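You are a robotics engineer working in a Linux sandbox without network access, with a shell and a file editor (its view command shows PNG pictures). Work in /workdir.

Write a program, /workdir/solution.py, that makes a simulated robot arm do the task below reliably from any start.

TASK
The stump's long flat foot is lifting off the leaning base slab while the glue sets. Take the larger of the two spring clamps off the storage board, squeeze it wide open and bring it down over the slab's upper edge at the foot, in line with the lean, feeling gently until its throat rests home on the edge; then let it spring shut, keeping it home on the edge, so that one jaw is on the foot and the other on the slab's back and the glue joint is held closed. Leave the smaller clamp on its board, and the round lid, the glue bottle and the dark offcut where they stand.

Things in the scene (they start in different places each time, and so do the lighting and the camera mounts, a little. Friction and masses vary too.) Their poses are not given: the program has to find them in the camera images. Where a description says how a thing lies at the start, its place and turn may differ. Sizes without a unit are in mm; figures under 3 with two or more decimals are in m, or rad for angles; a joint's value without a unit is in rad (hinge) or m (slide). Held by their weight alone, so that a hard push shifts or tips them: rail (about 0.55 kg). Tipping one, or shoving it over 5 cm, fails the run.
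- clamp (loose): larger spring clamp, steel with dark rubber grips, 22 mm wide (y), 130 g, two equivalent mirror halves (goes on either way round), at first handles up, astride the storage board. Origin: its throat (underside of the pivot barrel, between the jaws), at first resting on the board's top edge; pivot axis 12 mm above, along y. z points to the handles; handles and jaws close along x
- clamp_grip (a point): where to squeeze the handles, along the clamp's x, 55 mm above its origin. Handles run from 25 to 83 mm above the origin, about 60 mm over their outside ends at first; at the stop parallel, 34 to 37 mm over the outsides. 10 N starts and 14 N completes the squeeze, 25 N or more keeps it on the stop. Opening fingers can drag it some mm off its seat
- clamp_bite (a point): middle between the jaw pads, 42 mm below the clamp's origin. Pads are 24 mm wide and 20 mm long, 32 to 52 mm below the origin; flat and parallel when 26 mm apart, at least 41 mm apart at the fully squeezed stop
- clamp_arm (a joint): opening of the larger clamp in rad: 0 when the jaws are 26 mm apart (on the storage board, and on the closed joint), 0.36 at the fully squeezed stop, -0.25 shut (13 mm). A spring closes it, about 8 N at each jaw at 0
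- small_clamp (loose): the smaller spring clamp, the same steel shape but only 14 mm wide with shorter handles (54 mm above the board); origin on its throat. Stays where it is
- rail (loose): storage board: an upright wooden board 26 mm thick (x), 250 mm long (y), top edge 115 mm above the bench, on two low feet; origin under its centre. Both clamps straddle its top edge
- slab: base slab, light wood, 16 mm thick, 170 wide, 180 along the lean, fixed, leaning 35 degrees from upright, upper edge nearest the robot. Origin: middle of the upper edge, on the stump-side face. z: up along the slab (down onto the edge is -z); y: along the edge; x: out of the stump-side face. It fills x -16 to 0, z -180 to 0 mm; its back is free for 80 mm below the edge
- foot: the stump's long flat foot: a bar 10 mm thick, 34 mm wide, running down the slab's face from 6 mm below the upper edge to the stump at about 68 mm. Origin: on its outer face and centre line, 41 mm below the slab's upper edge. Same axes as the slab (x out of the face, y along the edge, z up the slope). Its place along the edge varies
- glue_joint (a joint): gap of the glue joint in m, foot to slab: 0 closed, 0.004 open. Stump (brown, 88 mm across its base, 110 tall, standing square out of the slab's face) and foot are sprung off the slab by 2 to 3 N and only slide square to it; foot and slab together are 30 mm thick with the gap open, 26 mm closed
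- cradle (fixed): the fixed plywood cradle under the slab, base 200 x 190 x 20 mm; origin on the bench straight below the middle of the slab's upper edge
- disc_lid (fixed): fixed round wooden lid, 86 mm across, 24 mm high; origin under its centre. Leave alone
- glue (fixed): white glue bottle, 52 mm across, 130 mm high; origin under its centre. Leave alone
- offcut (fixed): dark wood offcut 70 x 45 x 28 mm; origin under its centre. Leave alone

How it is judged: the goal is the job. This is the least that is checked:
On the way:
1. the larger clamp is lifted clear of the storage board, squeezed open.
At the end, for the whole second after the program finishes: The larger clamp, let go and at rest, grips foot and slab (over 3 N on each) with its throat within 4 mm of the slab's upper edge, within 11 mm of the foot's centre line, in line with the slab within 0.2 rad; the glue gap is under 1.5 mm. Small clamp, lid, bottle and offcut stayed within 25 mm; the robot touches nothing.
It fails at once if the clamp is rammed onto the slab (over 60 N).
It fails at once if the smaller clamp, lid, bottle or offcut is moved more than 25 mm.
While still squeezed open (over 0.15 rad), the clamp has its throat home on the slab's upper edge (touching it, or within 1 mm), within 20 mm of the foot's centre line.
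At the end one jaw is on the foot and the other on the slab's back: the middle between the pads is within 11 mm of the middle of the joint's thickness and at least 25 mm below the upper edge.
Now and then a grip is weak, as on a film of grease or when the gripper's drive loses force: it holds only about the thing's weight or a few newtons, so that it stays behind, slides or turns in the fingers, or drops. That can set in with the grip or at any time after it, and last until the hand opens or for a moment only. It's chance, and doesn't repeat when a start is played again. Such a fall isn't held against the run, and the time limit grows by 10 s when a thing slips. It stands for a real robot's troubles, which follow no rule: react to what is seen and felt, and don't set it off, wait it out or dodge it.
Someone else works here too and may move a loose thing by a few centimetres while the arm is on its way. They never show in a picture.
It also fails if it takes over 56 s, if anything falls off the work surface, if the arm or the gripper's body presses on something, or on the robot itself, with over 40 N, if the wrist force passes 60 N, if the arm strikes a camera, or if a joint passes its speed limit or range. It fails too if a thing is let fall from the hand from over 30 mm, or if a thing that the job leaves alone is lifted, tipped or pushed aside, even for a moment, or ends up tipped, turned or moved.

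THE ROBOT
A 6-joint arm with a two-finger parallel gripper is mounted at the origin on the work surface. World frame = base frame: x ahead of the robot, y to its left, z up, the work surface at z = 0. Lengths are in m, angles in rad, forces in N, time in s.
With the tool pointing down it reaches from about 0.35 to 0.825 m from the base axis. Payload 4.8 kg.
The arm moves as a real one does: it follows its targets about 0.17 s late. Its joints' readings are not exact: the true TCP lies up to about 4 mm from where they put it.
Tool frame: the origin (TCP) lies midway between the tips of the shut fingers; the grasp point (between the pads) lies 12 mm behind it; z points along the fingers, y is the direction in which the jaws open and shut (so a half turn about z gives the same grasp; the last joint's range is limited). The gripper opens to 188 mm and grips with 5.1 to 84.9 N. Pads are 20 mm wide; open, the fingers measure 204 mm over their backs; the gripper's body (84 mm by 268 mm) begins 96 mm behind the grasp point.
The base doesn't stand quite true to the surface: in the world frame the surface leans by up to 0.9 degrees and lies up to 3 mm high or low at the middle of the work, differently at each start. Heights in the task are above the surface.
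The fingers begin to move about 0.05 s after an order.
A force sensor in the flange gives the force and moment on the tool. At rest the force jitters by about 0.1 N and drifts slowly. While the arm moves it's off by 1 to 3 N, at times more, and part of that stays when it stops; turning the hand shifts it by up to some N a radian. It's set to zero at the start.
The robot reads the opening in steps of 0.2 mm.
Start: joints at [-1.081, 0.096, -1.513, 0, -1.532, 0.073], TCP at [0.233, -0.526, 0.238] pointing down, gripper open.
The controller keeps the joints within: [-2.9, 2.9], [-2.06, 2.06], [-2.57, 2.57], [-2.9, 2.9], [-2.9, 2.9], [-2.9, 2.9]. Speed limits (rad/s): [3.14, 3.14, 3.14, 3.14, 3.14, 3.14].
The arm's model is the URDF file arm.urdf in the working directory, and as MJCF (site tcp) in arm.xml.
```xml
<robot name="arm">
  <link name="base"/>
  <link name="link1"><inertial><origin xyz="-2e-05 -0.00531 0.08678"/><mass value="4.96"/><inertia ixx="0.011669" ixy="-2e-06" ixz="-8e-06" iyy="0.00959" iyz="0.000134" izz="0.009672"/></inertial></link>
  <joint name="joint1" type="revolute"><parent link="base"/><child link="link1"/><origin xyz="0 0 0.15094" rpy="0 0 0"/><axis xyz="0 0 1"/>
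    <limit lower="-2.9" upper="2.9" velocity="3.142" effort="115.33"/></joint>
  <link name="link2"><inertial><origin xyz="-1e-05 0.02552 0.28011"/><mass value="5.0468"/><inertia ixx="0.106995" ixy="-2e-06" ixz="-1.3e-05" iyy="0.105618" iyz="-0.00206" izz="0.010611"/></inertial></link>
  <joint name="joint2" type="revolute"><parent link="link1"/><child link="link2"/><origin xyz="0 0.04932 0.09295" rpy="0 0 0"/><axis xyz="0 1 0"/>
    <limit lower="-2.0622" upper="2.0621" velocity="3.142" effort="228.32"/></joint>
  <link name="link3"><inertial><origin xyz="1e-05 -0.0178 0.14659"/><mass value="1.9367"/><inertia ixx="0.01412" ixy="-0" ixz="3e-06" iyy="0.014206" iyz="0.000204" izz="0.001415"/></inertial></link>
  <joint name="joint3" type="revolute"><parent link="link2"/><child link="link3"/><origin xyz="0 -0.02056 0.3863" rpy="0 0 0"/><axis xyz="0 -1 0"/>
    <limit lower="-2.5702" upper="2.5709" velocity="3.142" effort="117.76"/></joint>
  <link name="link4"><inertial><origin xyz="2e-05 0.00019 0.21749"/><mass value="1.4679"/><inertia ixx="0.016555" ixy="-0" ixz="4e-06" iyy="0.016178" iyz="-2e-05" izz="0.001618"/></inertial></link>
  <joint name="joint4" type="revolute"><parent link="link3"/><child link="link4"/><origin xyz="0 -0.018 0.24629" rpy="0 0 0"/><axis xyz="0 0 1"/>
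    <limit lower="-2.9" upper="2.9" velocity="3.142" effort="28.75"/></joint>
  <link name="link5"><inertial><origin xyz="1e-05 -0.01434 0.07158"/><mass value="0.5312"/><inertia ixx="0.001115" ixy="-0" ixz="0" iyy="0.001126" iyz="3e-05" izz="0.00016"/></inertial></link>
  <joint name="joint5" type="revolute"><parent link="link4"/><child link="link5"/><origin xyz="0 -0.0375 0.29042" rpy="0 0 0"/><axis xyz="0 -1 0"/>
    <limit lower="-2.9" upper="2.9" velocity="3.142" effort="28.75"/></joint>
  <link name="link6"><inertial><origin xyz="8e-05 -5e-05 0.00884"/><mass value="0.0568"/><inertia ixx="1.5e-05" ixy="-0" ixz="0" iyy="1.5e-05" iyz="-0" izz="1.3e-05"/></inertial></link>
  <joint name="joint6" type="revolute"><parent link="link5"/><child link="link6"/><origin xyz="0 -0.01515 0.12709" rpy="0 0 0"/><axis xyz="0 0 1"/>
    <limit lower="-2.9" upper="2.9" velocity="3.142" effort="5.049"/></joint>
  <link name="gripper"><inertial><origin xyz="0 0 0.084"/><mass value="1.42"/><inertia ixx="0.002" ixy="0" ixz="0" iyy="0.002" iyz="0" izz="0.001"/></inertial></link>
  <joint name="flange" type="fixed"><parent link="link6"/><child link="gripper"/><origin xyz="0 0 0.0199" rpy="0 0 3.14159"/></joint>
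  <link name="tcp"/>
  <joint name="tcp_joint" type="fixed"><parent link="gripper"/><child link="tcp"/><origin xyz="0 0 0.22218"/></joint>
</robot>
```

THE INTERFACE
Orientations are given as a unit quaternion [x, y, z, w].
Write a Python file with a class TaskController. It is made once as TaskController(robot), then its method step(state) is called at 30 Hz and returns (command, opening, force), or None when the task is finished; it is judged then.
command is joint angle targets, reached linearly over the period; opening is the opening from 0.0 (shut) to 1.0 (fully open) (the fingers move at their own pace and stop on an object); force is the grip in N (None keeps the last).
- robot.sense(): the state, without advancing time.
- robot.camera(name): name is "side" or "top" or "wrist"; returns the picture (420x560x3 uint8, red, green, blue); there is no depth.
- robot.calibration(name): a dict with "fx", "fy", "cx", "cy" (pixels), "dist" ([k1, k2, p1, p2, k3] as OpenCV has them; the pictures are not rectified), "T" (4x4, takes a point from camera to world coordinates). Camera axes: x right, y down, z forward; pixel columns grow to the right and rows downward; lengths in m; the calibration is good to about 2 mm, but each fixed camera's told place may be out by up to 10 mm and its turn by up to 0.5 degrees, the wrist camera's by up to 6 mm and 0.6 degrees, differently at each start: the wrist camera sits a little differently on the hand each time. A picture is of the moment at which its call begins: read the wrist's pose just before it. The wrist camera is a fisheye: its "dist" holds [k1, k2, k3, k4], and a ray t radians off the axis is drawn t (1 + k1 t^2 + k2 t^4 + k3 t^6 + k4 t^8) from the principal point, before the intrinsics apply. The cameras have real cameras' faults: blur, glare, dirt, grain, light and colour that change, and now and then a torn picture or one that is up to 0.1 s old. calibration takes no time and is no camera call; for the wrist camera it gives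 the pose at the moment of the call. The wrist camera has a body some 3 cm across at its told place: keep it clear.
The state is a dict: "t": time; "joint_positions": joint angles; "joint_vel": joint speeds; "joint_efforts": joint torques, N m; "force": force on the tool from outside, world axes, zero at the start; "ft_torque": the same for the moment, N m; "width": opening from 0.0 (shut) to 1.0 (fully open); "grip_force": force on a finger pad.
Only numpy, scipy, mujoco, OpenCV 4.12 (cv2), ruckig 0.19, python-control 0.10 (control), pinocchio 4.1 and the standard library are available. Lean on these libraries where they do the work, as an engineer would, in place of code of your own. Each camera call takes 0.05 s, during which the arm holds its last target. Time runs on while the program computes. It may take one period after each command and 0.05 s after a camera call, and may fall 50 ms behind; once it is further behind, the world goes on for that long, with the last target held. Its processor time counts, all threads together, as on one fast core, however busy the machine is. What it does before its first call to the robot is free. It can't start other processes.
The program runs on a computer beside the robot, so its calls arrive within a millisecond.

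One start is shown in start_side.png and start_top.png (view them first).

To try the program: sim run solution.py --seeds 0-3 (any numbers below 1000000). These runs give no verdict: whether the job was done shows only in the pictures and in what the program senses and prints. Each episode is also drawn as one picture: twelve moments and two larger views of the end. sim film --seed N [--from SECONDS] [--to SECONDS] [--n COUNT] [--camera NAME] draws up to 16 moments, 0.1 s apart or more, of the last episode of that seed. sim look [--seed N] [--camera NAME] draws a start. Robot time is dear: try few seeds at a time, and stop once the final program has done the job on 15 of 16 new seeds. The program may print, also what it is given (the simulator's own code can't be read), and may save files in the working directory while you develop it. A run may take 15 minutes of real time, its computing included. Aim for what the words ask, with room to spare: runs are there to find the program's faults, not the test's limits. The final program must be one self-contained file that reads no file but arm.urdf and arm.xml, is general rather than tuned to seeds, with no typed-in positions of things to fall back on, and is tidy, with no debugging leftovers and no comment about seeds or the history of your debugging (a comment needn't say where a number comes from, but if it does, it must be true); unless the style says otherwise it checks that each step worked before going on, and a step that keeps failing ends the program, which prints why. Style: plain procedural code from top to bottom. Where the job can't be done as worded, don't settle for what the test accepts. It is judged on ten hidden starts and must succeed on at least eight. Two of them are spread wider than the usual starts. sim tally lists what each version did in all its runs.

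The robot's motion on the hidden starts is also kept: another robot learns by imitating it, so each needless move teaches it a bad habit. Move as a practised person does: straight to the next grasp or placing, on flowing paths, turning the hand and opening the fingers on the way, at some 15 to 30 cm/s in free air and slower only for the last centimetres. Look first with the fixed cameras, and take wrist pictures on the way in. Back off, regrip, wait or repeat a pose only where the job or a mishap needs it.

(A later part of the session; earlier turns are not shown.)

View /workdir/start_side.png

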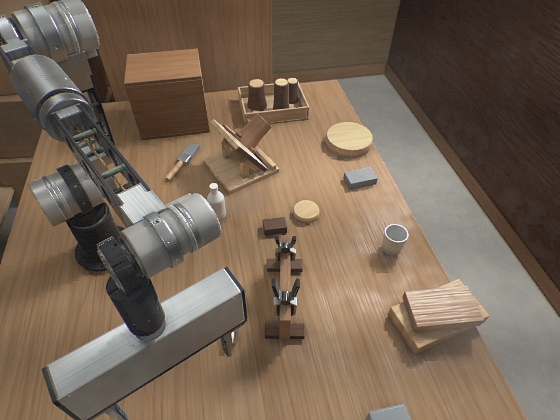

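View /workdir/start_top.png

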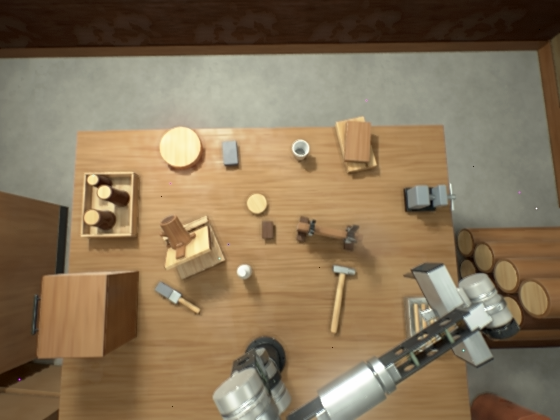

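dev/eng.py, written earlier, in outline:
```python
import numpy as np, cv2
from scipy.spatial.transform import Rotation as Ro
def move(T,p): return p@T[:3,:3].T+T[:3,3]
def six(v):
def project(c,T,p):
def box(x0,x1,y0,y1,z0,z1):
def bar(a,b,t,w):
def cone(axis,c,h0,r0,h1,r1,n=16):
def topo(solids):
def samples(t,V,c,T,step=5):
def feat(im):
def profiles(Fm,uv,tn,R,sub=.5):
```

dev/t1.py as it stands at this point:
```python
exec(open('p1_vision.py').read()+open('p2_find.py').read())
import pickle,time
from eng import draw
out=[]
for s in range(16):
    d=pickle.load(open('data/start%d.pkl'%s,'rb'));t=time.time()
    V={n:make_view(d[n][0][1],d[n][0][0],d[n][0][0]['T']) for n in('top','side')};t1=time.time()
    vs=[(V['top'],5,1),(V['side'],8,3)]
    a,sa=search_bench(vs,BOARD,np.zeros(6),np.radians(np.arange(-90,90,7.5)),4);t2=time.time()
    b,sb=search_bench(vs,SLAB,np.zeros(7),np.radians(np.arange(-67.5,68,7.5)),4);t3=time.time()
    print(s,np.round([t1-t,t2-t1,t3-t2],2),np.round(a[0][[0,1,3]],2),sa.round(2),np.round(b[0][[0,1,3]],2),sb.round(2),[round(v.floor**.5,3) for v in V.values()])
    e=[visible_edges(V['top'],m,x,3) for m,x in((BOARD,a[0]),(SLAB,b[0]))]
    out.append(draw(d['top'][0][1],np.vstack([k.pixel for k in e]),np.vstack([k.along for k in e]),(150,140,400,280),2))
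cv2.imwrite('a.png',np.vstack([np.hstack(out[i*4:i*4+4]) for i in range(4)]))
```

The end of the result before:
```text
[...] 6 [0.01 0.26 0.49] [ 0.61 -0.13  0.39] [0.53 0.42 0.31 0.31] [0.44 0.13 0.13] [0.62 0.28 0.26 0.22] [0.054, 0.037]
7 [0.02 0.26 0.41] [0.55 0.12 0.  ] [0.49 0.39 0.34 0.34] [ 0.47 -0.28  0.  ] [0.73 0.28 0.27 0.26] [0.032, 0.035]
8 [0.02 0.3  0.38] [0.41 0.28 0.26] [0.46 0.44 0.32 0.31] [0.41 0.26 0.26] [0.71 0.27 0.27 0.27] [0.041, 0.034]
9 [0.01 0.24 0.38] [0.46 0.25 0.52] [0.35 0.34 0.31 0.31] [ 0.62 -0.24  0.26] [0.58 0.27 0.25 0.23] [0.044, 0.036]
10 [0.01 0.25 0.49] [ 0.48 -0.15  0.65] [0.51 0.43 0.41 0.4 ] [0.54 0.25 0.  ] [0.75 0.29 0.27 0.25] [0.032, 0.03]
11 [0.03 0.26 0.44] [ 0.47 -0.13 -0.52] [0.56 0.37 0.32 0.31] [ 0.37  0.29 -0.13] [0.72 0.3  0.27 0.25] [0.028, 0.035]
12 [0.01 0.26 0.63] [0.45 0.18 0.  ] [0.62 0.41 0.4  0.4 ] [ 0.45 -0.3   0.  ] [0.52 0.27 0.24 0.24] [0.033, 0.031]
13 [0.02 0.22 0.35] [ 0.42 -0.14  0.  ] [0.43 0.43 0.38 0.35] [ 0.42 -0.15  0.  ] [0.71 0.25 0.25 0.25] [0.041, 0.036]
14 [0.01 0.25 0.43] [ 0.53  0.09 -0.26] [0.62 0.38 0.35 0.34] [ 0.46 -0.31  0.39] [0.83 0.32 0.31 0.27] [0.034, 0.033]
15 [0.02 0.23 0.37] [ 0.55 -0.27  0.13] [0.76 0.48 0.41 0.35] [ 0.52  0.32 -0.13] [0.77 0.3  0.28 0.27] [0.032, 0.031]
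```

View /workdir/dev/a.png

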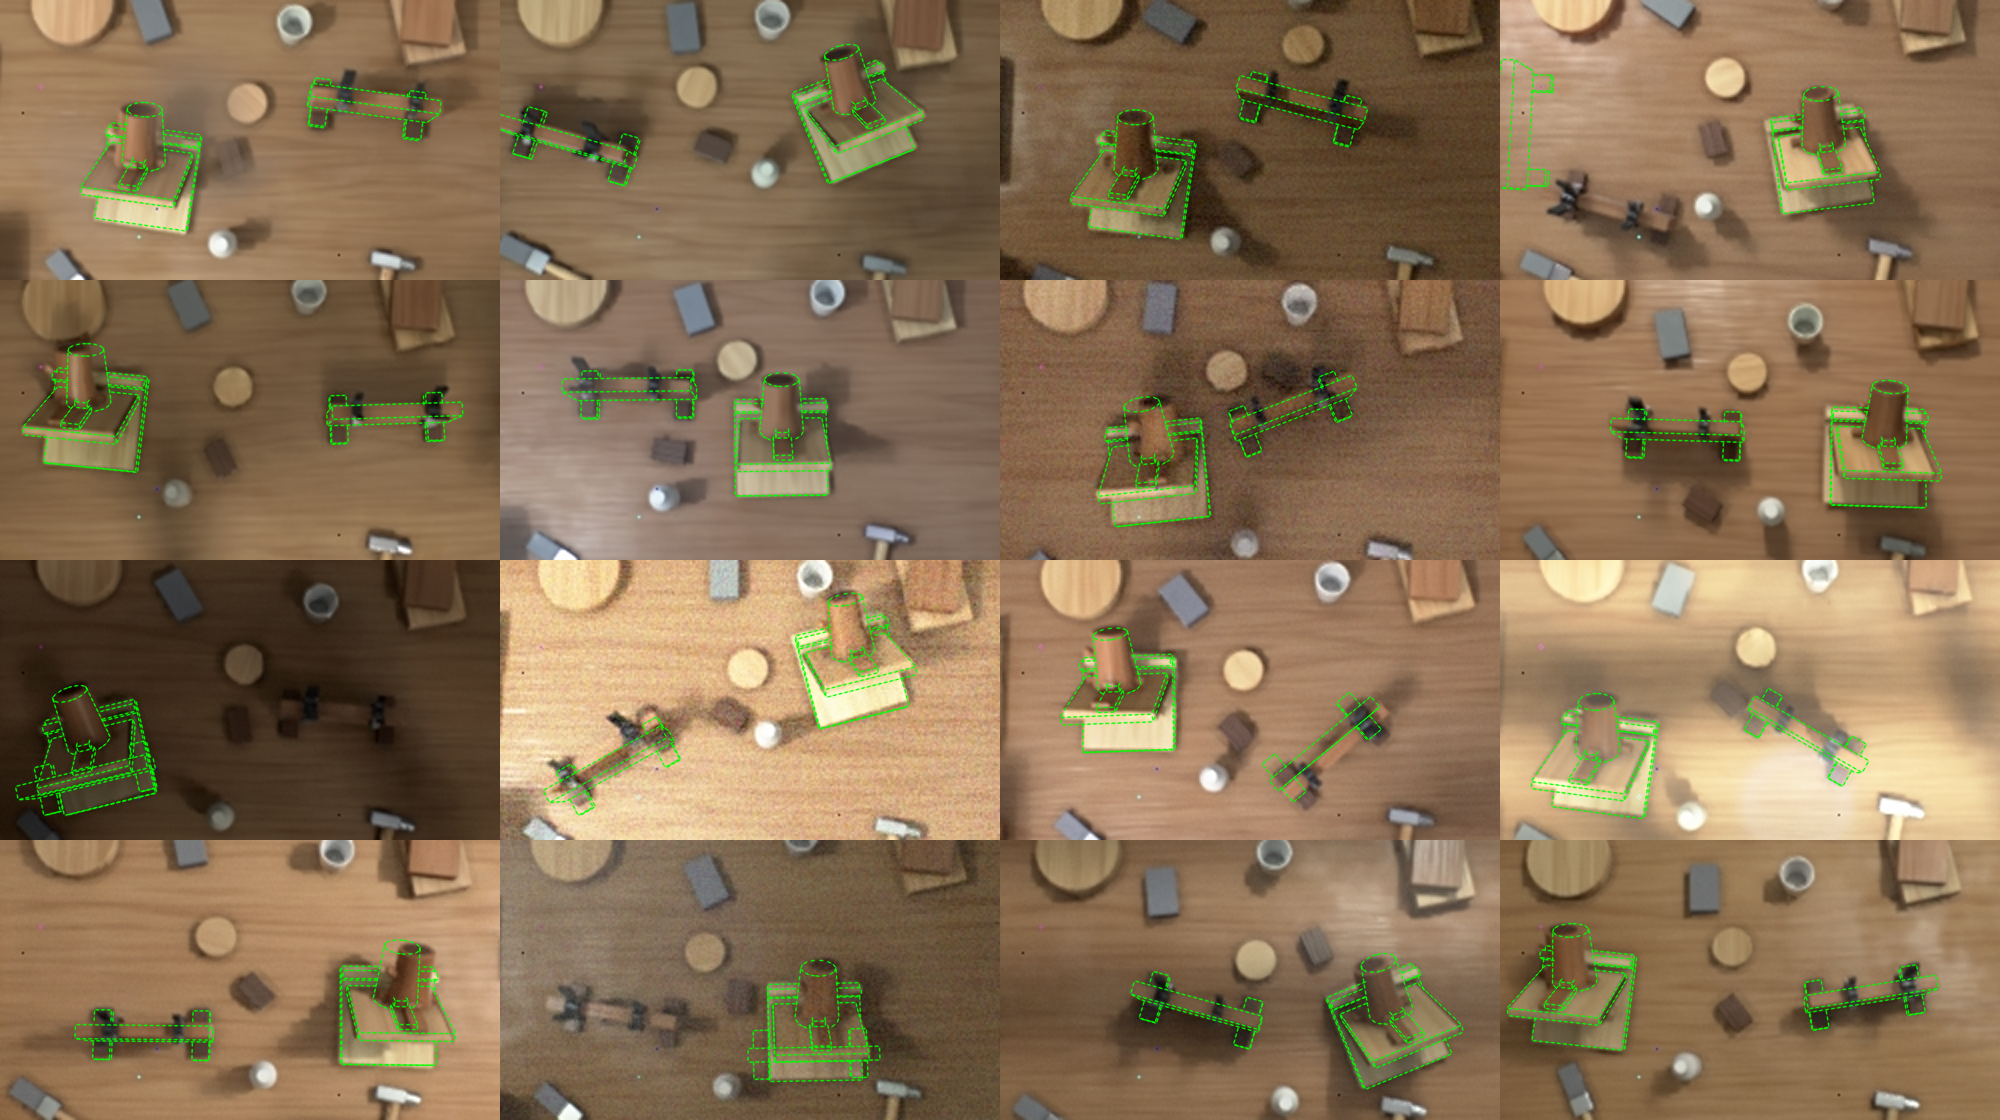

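```bash
cd /workdir/dev; export OMP_NUM_THREADS=1 OPENBLAS_NUM_THREADS=1; cat > t2.py <<'E'
exec(open('p1_vision.py').read())
import pickle
def steel(view):
    light,red,green=cv2.split(cv2.GaussianBlur(view.colour,(0,0),1.0))
    g=-(red+green)/(light+0.3)*np.clip(1.6-light,0,1)
    g=g-cv2.blur(g,(21,21))
    return np.clip(g/0.25,0,1)
out=[]
for s in (0,2,3,5,8,9,11,13):
    d=pickle.load(open('data/start%d.pkl'%s,'rb'))
    r=[]
    for n,b in (('top',(120,340,120,420)),('side',(120,340,180,440))):
        v=make_view(d[n][0][1],d[n][0][0],d[n][0][0]['T'])
        r+=[np.repeat((steel(v)*255).astype(np.uint8)[...,None],3,2)[b[0]:b[1],b[2]:b[3]]]
    r+=[d['side'][0][1][120:340,180:440,::-1]]
    out.append(np.hstack(r))
cv2.imwrite('a.png',np.vstack([np.hstack(out[i*2:i*2+2]) for i in range(4)]))
E
python3 t2.py
```

View /workdir/dev/a.png

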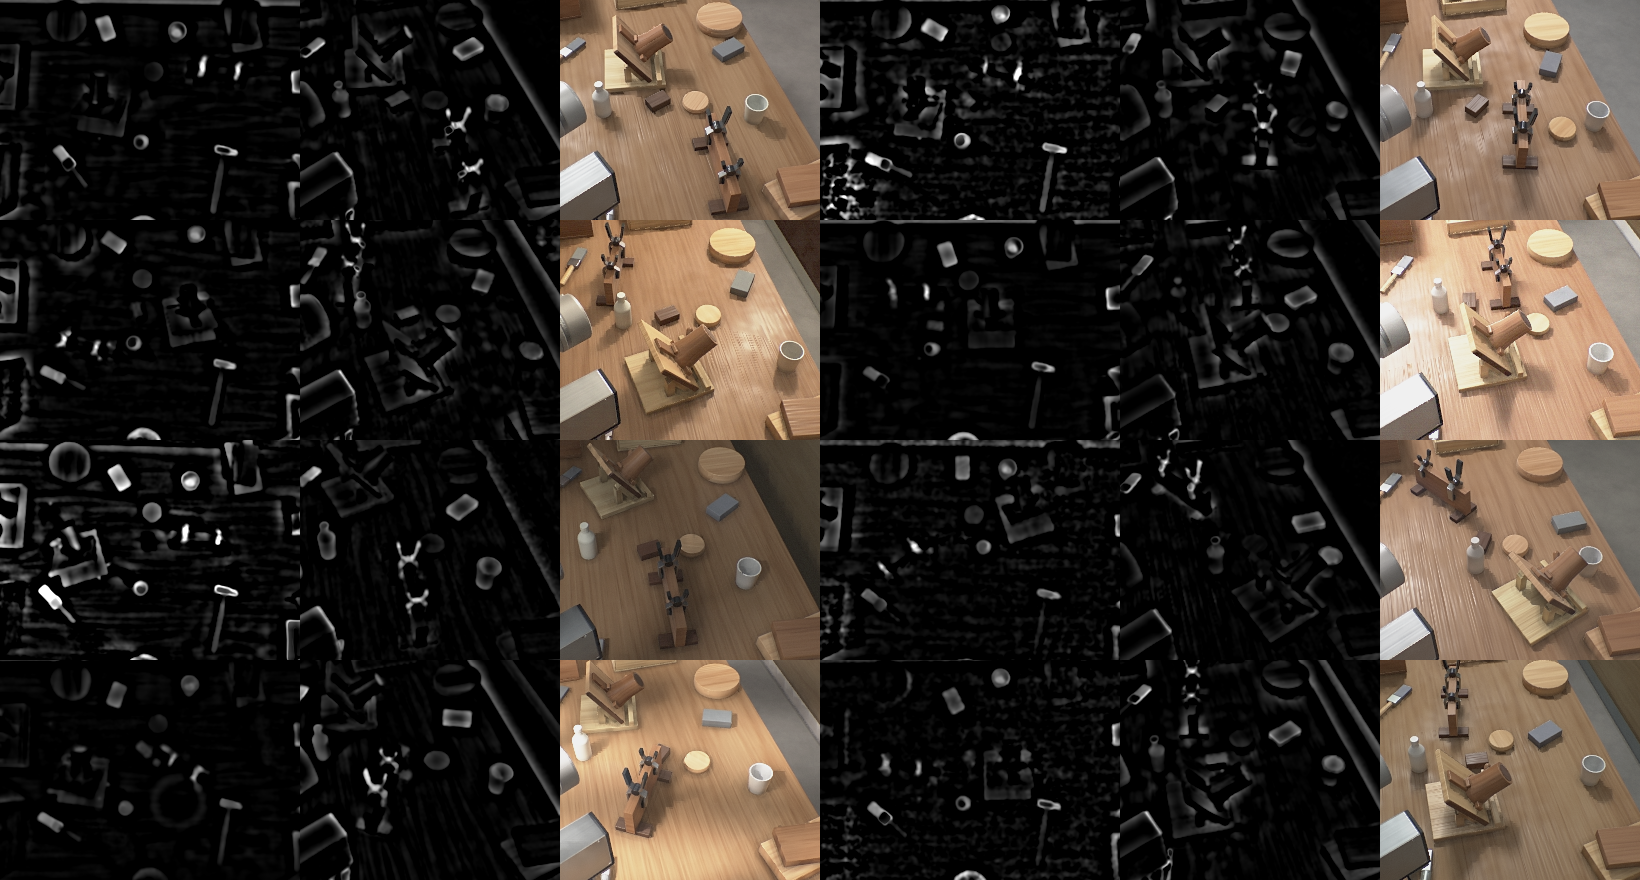

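```bash
cd /workdir/dev; export OMP_NUM_THREADS=1 OPENBLAS_NUM_THREADS=1; cat > p2_find.py <<'E'


# ---------------------------------------------------------------- finding the things

BENCH_X, BENCH_Y = np.arange(0.28, 0.82, 0.01), np.arange(-0.52, 0.53, 0.01)
CLAMP_PLACES = np.arange(-114, 115, 2) * MM
FOOT_PLACES = np.arange(-60, 61, 2) * MM
TOOL_DOWN = pose(yaw=-np.pi / 2, roll=np.pi)            # the tool's axes in a squarely held clamp's
BODY_SOLIDS = [box(-42, 46, y, y + 67, -175, -106) for y in (-134, -67, 0, 67)]
MOUNT_SPREAD = [4 * MM] * 3 + [0.006] * 3
RAIL_SPREAD = [0.03, 0.03, 0.005, 0.2, 0.012, 0.012, 0.02, 0.02, 0, 0]
SLAB_SPREAD = [0.02, 0.02, 0.005, 0.1, 0.012, 0.012, 0.01]


def steel_map(views, height):
    """How much each spot of the bench, at this height, looks dark grey in all the views."""
    product = 1.0
    for view in views:
        light, red, green = cv2.split(cv2.GaussianBlur(view.colour, (0, 0), 1.0))
        grey = -(red + green) / (light + 0.3) * np.clip(1.6 - light, 0, 1)
        grey = cv2.dilate(np.clip(4 * (grey - cv2.blur(grey, (21, 21))), 0, 1), np.ones((5, 5)))
        pixels = project(view, grid(BENCH_X, BENCH_Y) + (0, 0, height))
        product = product * sample(grey, *pixels.T.reshape(2, len(BENCH_X), -1))
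    return product ** (1 / len(views))


def bench_scores(views, model, x, yaws, spacing):
    """Edge agreement for every yaw and every place on the bench, summed over the views."""
    middle = np.array([BENCH_X.mean(), BENCH_Y.mean(), 0.0])
    shifts = grid(BENCH_X, BENCH_Y) - middle
    scores = np.zeros((len(yaws), len(BENCH_X), len(BENCH_Y)))
    for number, view in enumerate(views):
        blurred = SimpleNamespace(**{**vars(view), "field": cv2.GaussianBlur(view.field, (0, 0), 1.0)})
        for k, yaw in enumerate(yaws):
            edges = visible_edges(view, model, np.r_[middle, yaw, x[4:]], spacing)
            layer = edge_scores(blurred, edges, shifts).reshape(len(BENCH_X), -1) / len(edges.part)
            scores[k] += maximum_filter(layer, 3) if number else layer      # the cameras disagree a little
    return scores


def best_places(scores, yaws, x):
    """Parameters of the few best separate peaks that come near the highest one."""
    peaks = np.argwhere((scores == maximum_filter(scores, 5)) & (scores > 0.75 * scores.max()))
    peaks = peaks[np.argsort(-scores[tuple(peaks.T)])[:3]]
    return [np.r_[BENCH_X[i], BENCH_Y[j], 0.0, yaws[k], x[4:]] for k, i, j in peaks]


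def clamp_pair_scores(view, x):
    """Agreement for every place of the larger (rows) and the smaller clamp (columns) on the board."""
    large = slide_scores(view, RAIL, x, 1, 6, CLAMP_PLACES)
    small = slide_scores(view, RAIL, x, 2, 7, CLAMP_PLACES)
    return large[:, None] + small - (np.abs(CLAMP_PLACES[:, None] - CLAMP_PLACES) < 35 * MM)


def best_pair(scores):
    return CLAMP_PLACES[list(np.unravel_index(scores.argmax(), scores.shape))]


def find_slab(views):
    """The slab's parameters from the fixed cameras, and their agreement with the pictures."""
    yaws, found = np.radians(np.arange(-80, 81, 8)), []
    for x in best_places(bench_scores(views, SLAB, np.zeros(7), yaws, 12), yaws, np.zeros(7)):
        fits = []
        for view in views:
            near = search_near(view, SLAB, x, 20 * MM, 4 * MM, (-0.05, 0, 0.05))
            near[6] = FOOT_PLACES[slide_scores(view, SLAB, near, 1, 6, FOOT_PLACES).argmax()]
            fits.append(fit(view, SLAB, near, near, [0.01, 0.01, 0, 0.05, 0, 0, 0.01], (1.5, 1.0)))
        found.append((np.mean(fits, 0), np.mean([agreement(v, SLAB, f) for v, f in zip(views, fits)])))
    return max(found, key=lambda item: item[1])


def find_rail(views):
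    """The board's and its clamps' parameters from the fixed cameras, and their agreement."""
    yaws, found = np.radians(np.arange(-90, 90, 7.5)), []
    scores = bench_scores(views, BOARD, np.zeros(6), yaws, 8)
    steel = steel_map(views, BOARD_TOP + 15 * MM)
    for k, yaw in enumerate(yaws):                      # a clamp is expected on each half of the board
        halves = [np.max([np.roll(steel, (round(d * np.sin(yaw)), round(-d * np.cos(yaw))), (0, 1))
                          for d in side * np.arange(2, 12)], 0) for side in (1, -1)]
        scores[k] += 0.7 * np.sqrt(halves[0] * halves[1])
    for x in best_places(scores, yaws, np.r_[np.zeros(6), 0.06, -0.06, 0, 0]):
        fits = [np.r_[search_near(view, BOARD, x[:6], 20 * MM, 4 * MM, (-0.1, -0.05, 0, 0.05, 0.1)), x[6:]]
                for view in views]
        pair = best_pair(sum(maximum_filter(clamp_pair_scores(v, f), 3) for v, f in zip(views, fits)))
        for view, near in zip(views, fits):
            near[6:8] = pair
            near[:] = fit(view, RAIL, near, near, [0.01, 0.01, 0, 0.05, 0, 0, 0.005, 0.005, 0, 0], (1.5, 1.0))
        found.append((np.mean(fits, 0), np.mean([agreement(v, RAIL, f) for v, f in zip(views, fits)])))
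    return max(found, key=lambda item: item[1])


def find_mount(picture, lens, told, opening):
    """The wrist camera's true pose on the hand, from where it sees the fingers, and the agreement."""
    view = make_view(picture, lens, told)
    hide(view, [solid + (6 * MM, 0, 0) for solid in BODY_SOLIDS])
    about_camera = pose(*told[:3, 3])
    fingers = make_model([finger_solids(opening)], lambda x: [about_camera @ pose(*x) @ np.linalg.inv(about_camera)])
    x = np.zeros(6)
    shifts = np.vstack([grid(*[np.arange(-9, 9.1) * MM] * 2) + (0, 0, z * MM) for z in range(-6, 7, 2)])
    x[:3] = shifts[edge_scores(view, visible_edges(view, fingers, x, 3), shifts).argmax()]
    x = fit(view, fingers, x, np.zeros(6), MOUNT_SPREAD, (1.5, 1.0, 1.0))
    return np.linalg.inv(fingers.place(x)[0]) @ told, agreement(view, fingers, x)
E
cat > t1.py <<'E'
exec(open('p1_vision.py').read()+open('p2_find.py').read())
import pickle,time,geo
from eng import draw
np.set_printoptions(suppress=True,linewidth=200)
out=[];o2=[];M=[]
for s in range(16):
    d=pickle.load(open('data/start%d.pkl'%s,'rb'));t=time.time()
    V=[make_view(d[n][0][1],d[n][0][0],d[n][0][0]['T']) for n in('top','side')];t1=time.time()
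    a,sa=find_rail(V);t2=time.time()
    b,sb=find_slab(V);t3=time.time()
    ms=[]
    for k in (0,1):
        c,im=d['wrist'][k];told=np.linalg.inv(geo.fk(d['state']['joint_positions']))@c['T']
        m,sm=find_mount(im,c,told,.188);ms.append(difference(m,told)*1000)
    M.append(ms[0]);t4=time.time()
    print(s,np.round([t2-t1,t3-t2,t4-t3],2),np.round(a[[0,1,3,6,7]],3),round(sa,2),np.round(b[[0,1,3,6]],3),round(sb,2),ms[0].round(1),(ms[1]-ms[0]).round(1),round(sm,2))
    e=[visible_edges(V[1],m,x,3) for m,x in((RAIL,a),)]
    u,v=np.int32(e[0].pixel.mean(0));v=min(v,340)
    out.append(draw(d['side'][0][1],np.vstack([k.pixel for k in e])[::2],np.vstack([k.along for k in e])[::2],(u-60,v-70,u+60,v+70),2))
    vw=make_view(im,c,m);e=visible_edges(vw,make_model([finger_solids(.188)],place_whole),np.zeros(6),5)
    o2.append(np.hstack([draw(im,e.pixel,e.along,b,2,1.3) for b in((140,220,230,310),(405,220,495,310))]))
print(np.mean(M,0),np.std(M,0))
cv2.imwrite('a.png',np.vstack([np.hstack(out[i*8:i*8+8]) for i in range(2)]))
cv2.imwrite('b.png',np.vstack([np.hstack(o2[i*4:i*4+4]) for i in range(4)]))
E
python3 t1.py
```

View /workdir/dev/a.png

View /workdir/dev/b.png

```text
0 [0.31 0.25 0.03] [ 0.643 -0.284 -0.081  0.064 -0.07 ] 0.44 [ 0.45   0.178 -0.151  0.015] 0.59 [9. 9. 6. 0. 0. 0.] [0. 0. 0. 0. 0. 0.] 0.0
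1 [0.26 0.24 0.02] [ 0.567  0.304 -0.244 -0.07   0.047] 0.37 [ 0.583 -0.287  0.413  0.012] 0.57 [9. 9. 6. 0. 0. 0.] [0. 0. 0. 0. 0. 0.] 0.0
2 [0.3  0.26 0.03] [ 0.641 -0.107 -0.239 -0.068  0.056] 0.49 [ 0.44   0.221 -0.096  0.003] 0.53 [9. 9. 6. 0. 0. 0.] [0. 0. 0. 0. 0. 0.] 0.0
3 [0.31 0.29 0.03] [ 0.413  0.226 -0.245  0.061 -0.06 ] 0.3 [ 0.474 -0.195  0.209 -0.005] 0.55 [9. 9. 6. 0. 0. 0.] [0. 0. 0. 0. 0. 0.] 0.0
4 [0.31 0.25 0.02] [ 0.592 -0.329 -0.013 -0.071  0.074] 0.39 [ 0.561  0.281 -0.107  0.02 ] 0.56 [9. 9. 6. 0. 0. 0.] [0. 0. 0. 0. 0. 0.] 0.0
5 [0.27 0.21 0.02] [ 0.628  0.197 -0.051  0.073 -0.06 ] 0.41 [ 0.469 -0.113  0.02   0.006] 0.58 [9. 9. 6. 0. 0. 0.] [0. 0. 0. 0. 0. 0.] 0.0
6 [0.25 0.26 0.03] [ 0.617 -0.121  0.391 -0.056  0.068] 0.37 [ 0.447  0.14   0.075 -0.023] 0.55 [9. 9. 6. 0. 0. 0.] [0. 0. 0. 0. 0. 0.] 0.0
7 [0.27 0.23 0.02] [ 0.552  0.13  -0.046  0.059 -0.061] 0.44 [ 0.469 -0.264 -0.013 -0.01 ] 0.62 [9. 9. 6. 0. 0. 0.] [0. 0. 0. 0. 0. 0.] 0.0
8 [0.28 0.23 0.02] [ 0.546 -0.225 -0.045  0.069 -0.061] 0.4 [ 0.414  0.256  0.316 -0.012] 0.59 [9. 9. 6. 0. 0. 0.] [0. 0. 0. 0. 0. 0.] 0.0
9 [0.28 0.24 0.02] [ 0.471  0.259  0.586 -0.07   0.074] 0.33 [ 0.619 -0.238  0.318 -0.001] 0.53 [9. 9. 6. 0. 0. 0.] [0. 0. 0. 0. 0. 0.] 0.0
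10 [0.29 0.25 0.02] [ 0.464 -0.165  0.692 -0.075  0.069] 0.44 [ 0.546  0.254 -0.064  0.015] 0.63 [9. 9. 6. 0. 0. 0.] [0. 0. 0. 0. 0. 0.] 0.0
11 [0.25 0.24 0.02] [ 0.475 -0.126 -0.524 -0.054  0.049] 0.39 [ 0.38   0.288 -0.128 -0.007] 0.56 [9. 9. 6. 0. 0. 0.] [0. 0. 0. 0. 0. 0.] 0.0
12 [0.25 0.24 0.02] [ 0.45   0.176  0.012  0.057 -0.052] 0.38 [ 0.446 -0.3   -0.037 -0.023] 0.57 [9. 9. 6. 0. 0. 0.] [0. 0. 0. 0. 0. 0.] 0.0
13 [0.28 0.23 0.02] [ 0.499  0.244 -0.178  0.068 -0.059] 0.39 [ 0.418 -0.155 -0.001 -0.011] 0.55 [9. 9. 6. 0. 0. 0.] [0. 0. 0. 0. 0. 0.] 0.0
14 [0.29 0.27 0.03] [ 0.529  0.088 -0.24   0.055 -0.052] 0.37 [ 0.457 -0.312  0.375  0.013] 0.59 [9. 9. 6. 0. 0. 0.] [0. 0. 0. 0. 0. 0.] 0.0
15 [0.23 0.21 0.02] [ 0.55  -0.278  0.124 -0.062  0.044] 0.41 [ 0.517  0.315 -0.123  0.013] 0.56 [9. 9. 6. 0. 0. 0.] [0. 0. 0. 0. 0. 0.] 0.0
[9. 9. 6. 0. 0. 0.] [0. 0. 0. 0. 0. 0.]
```

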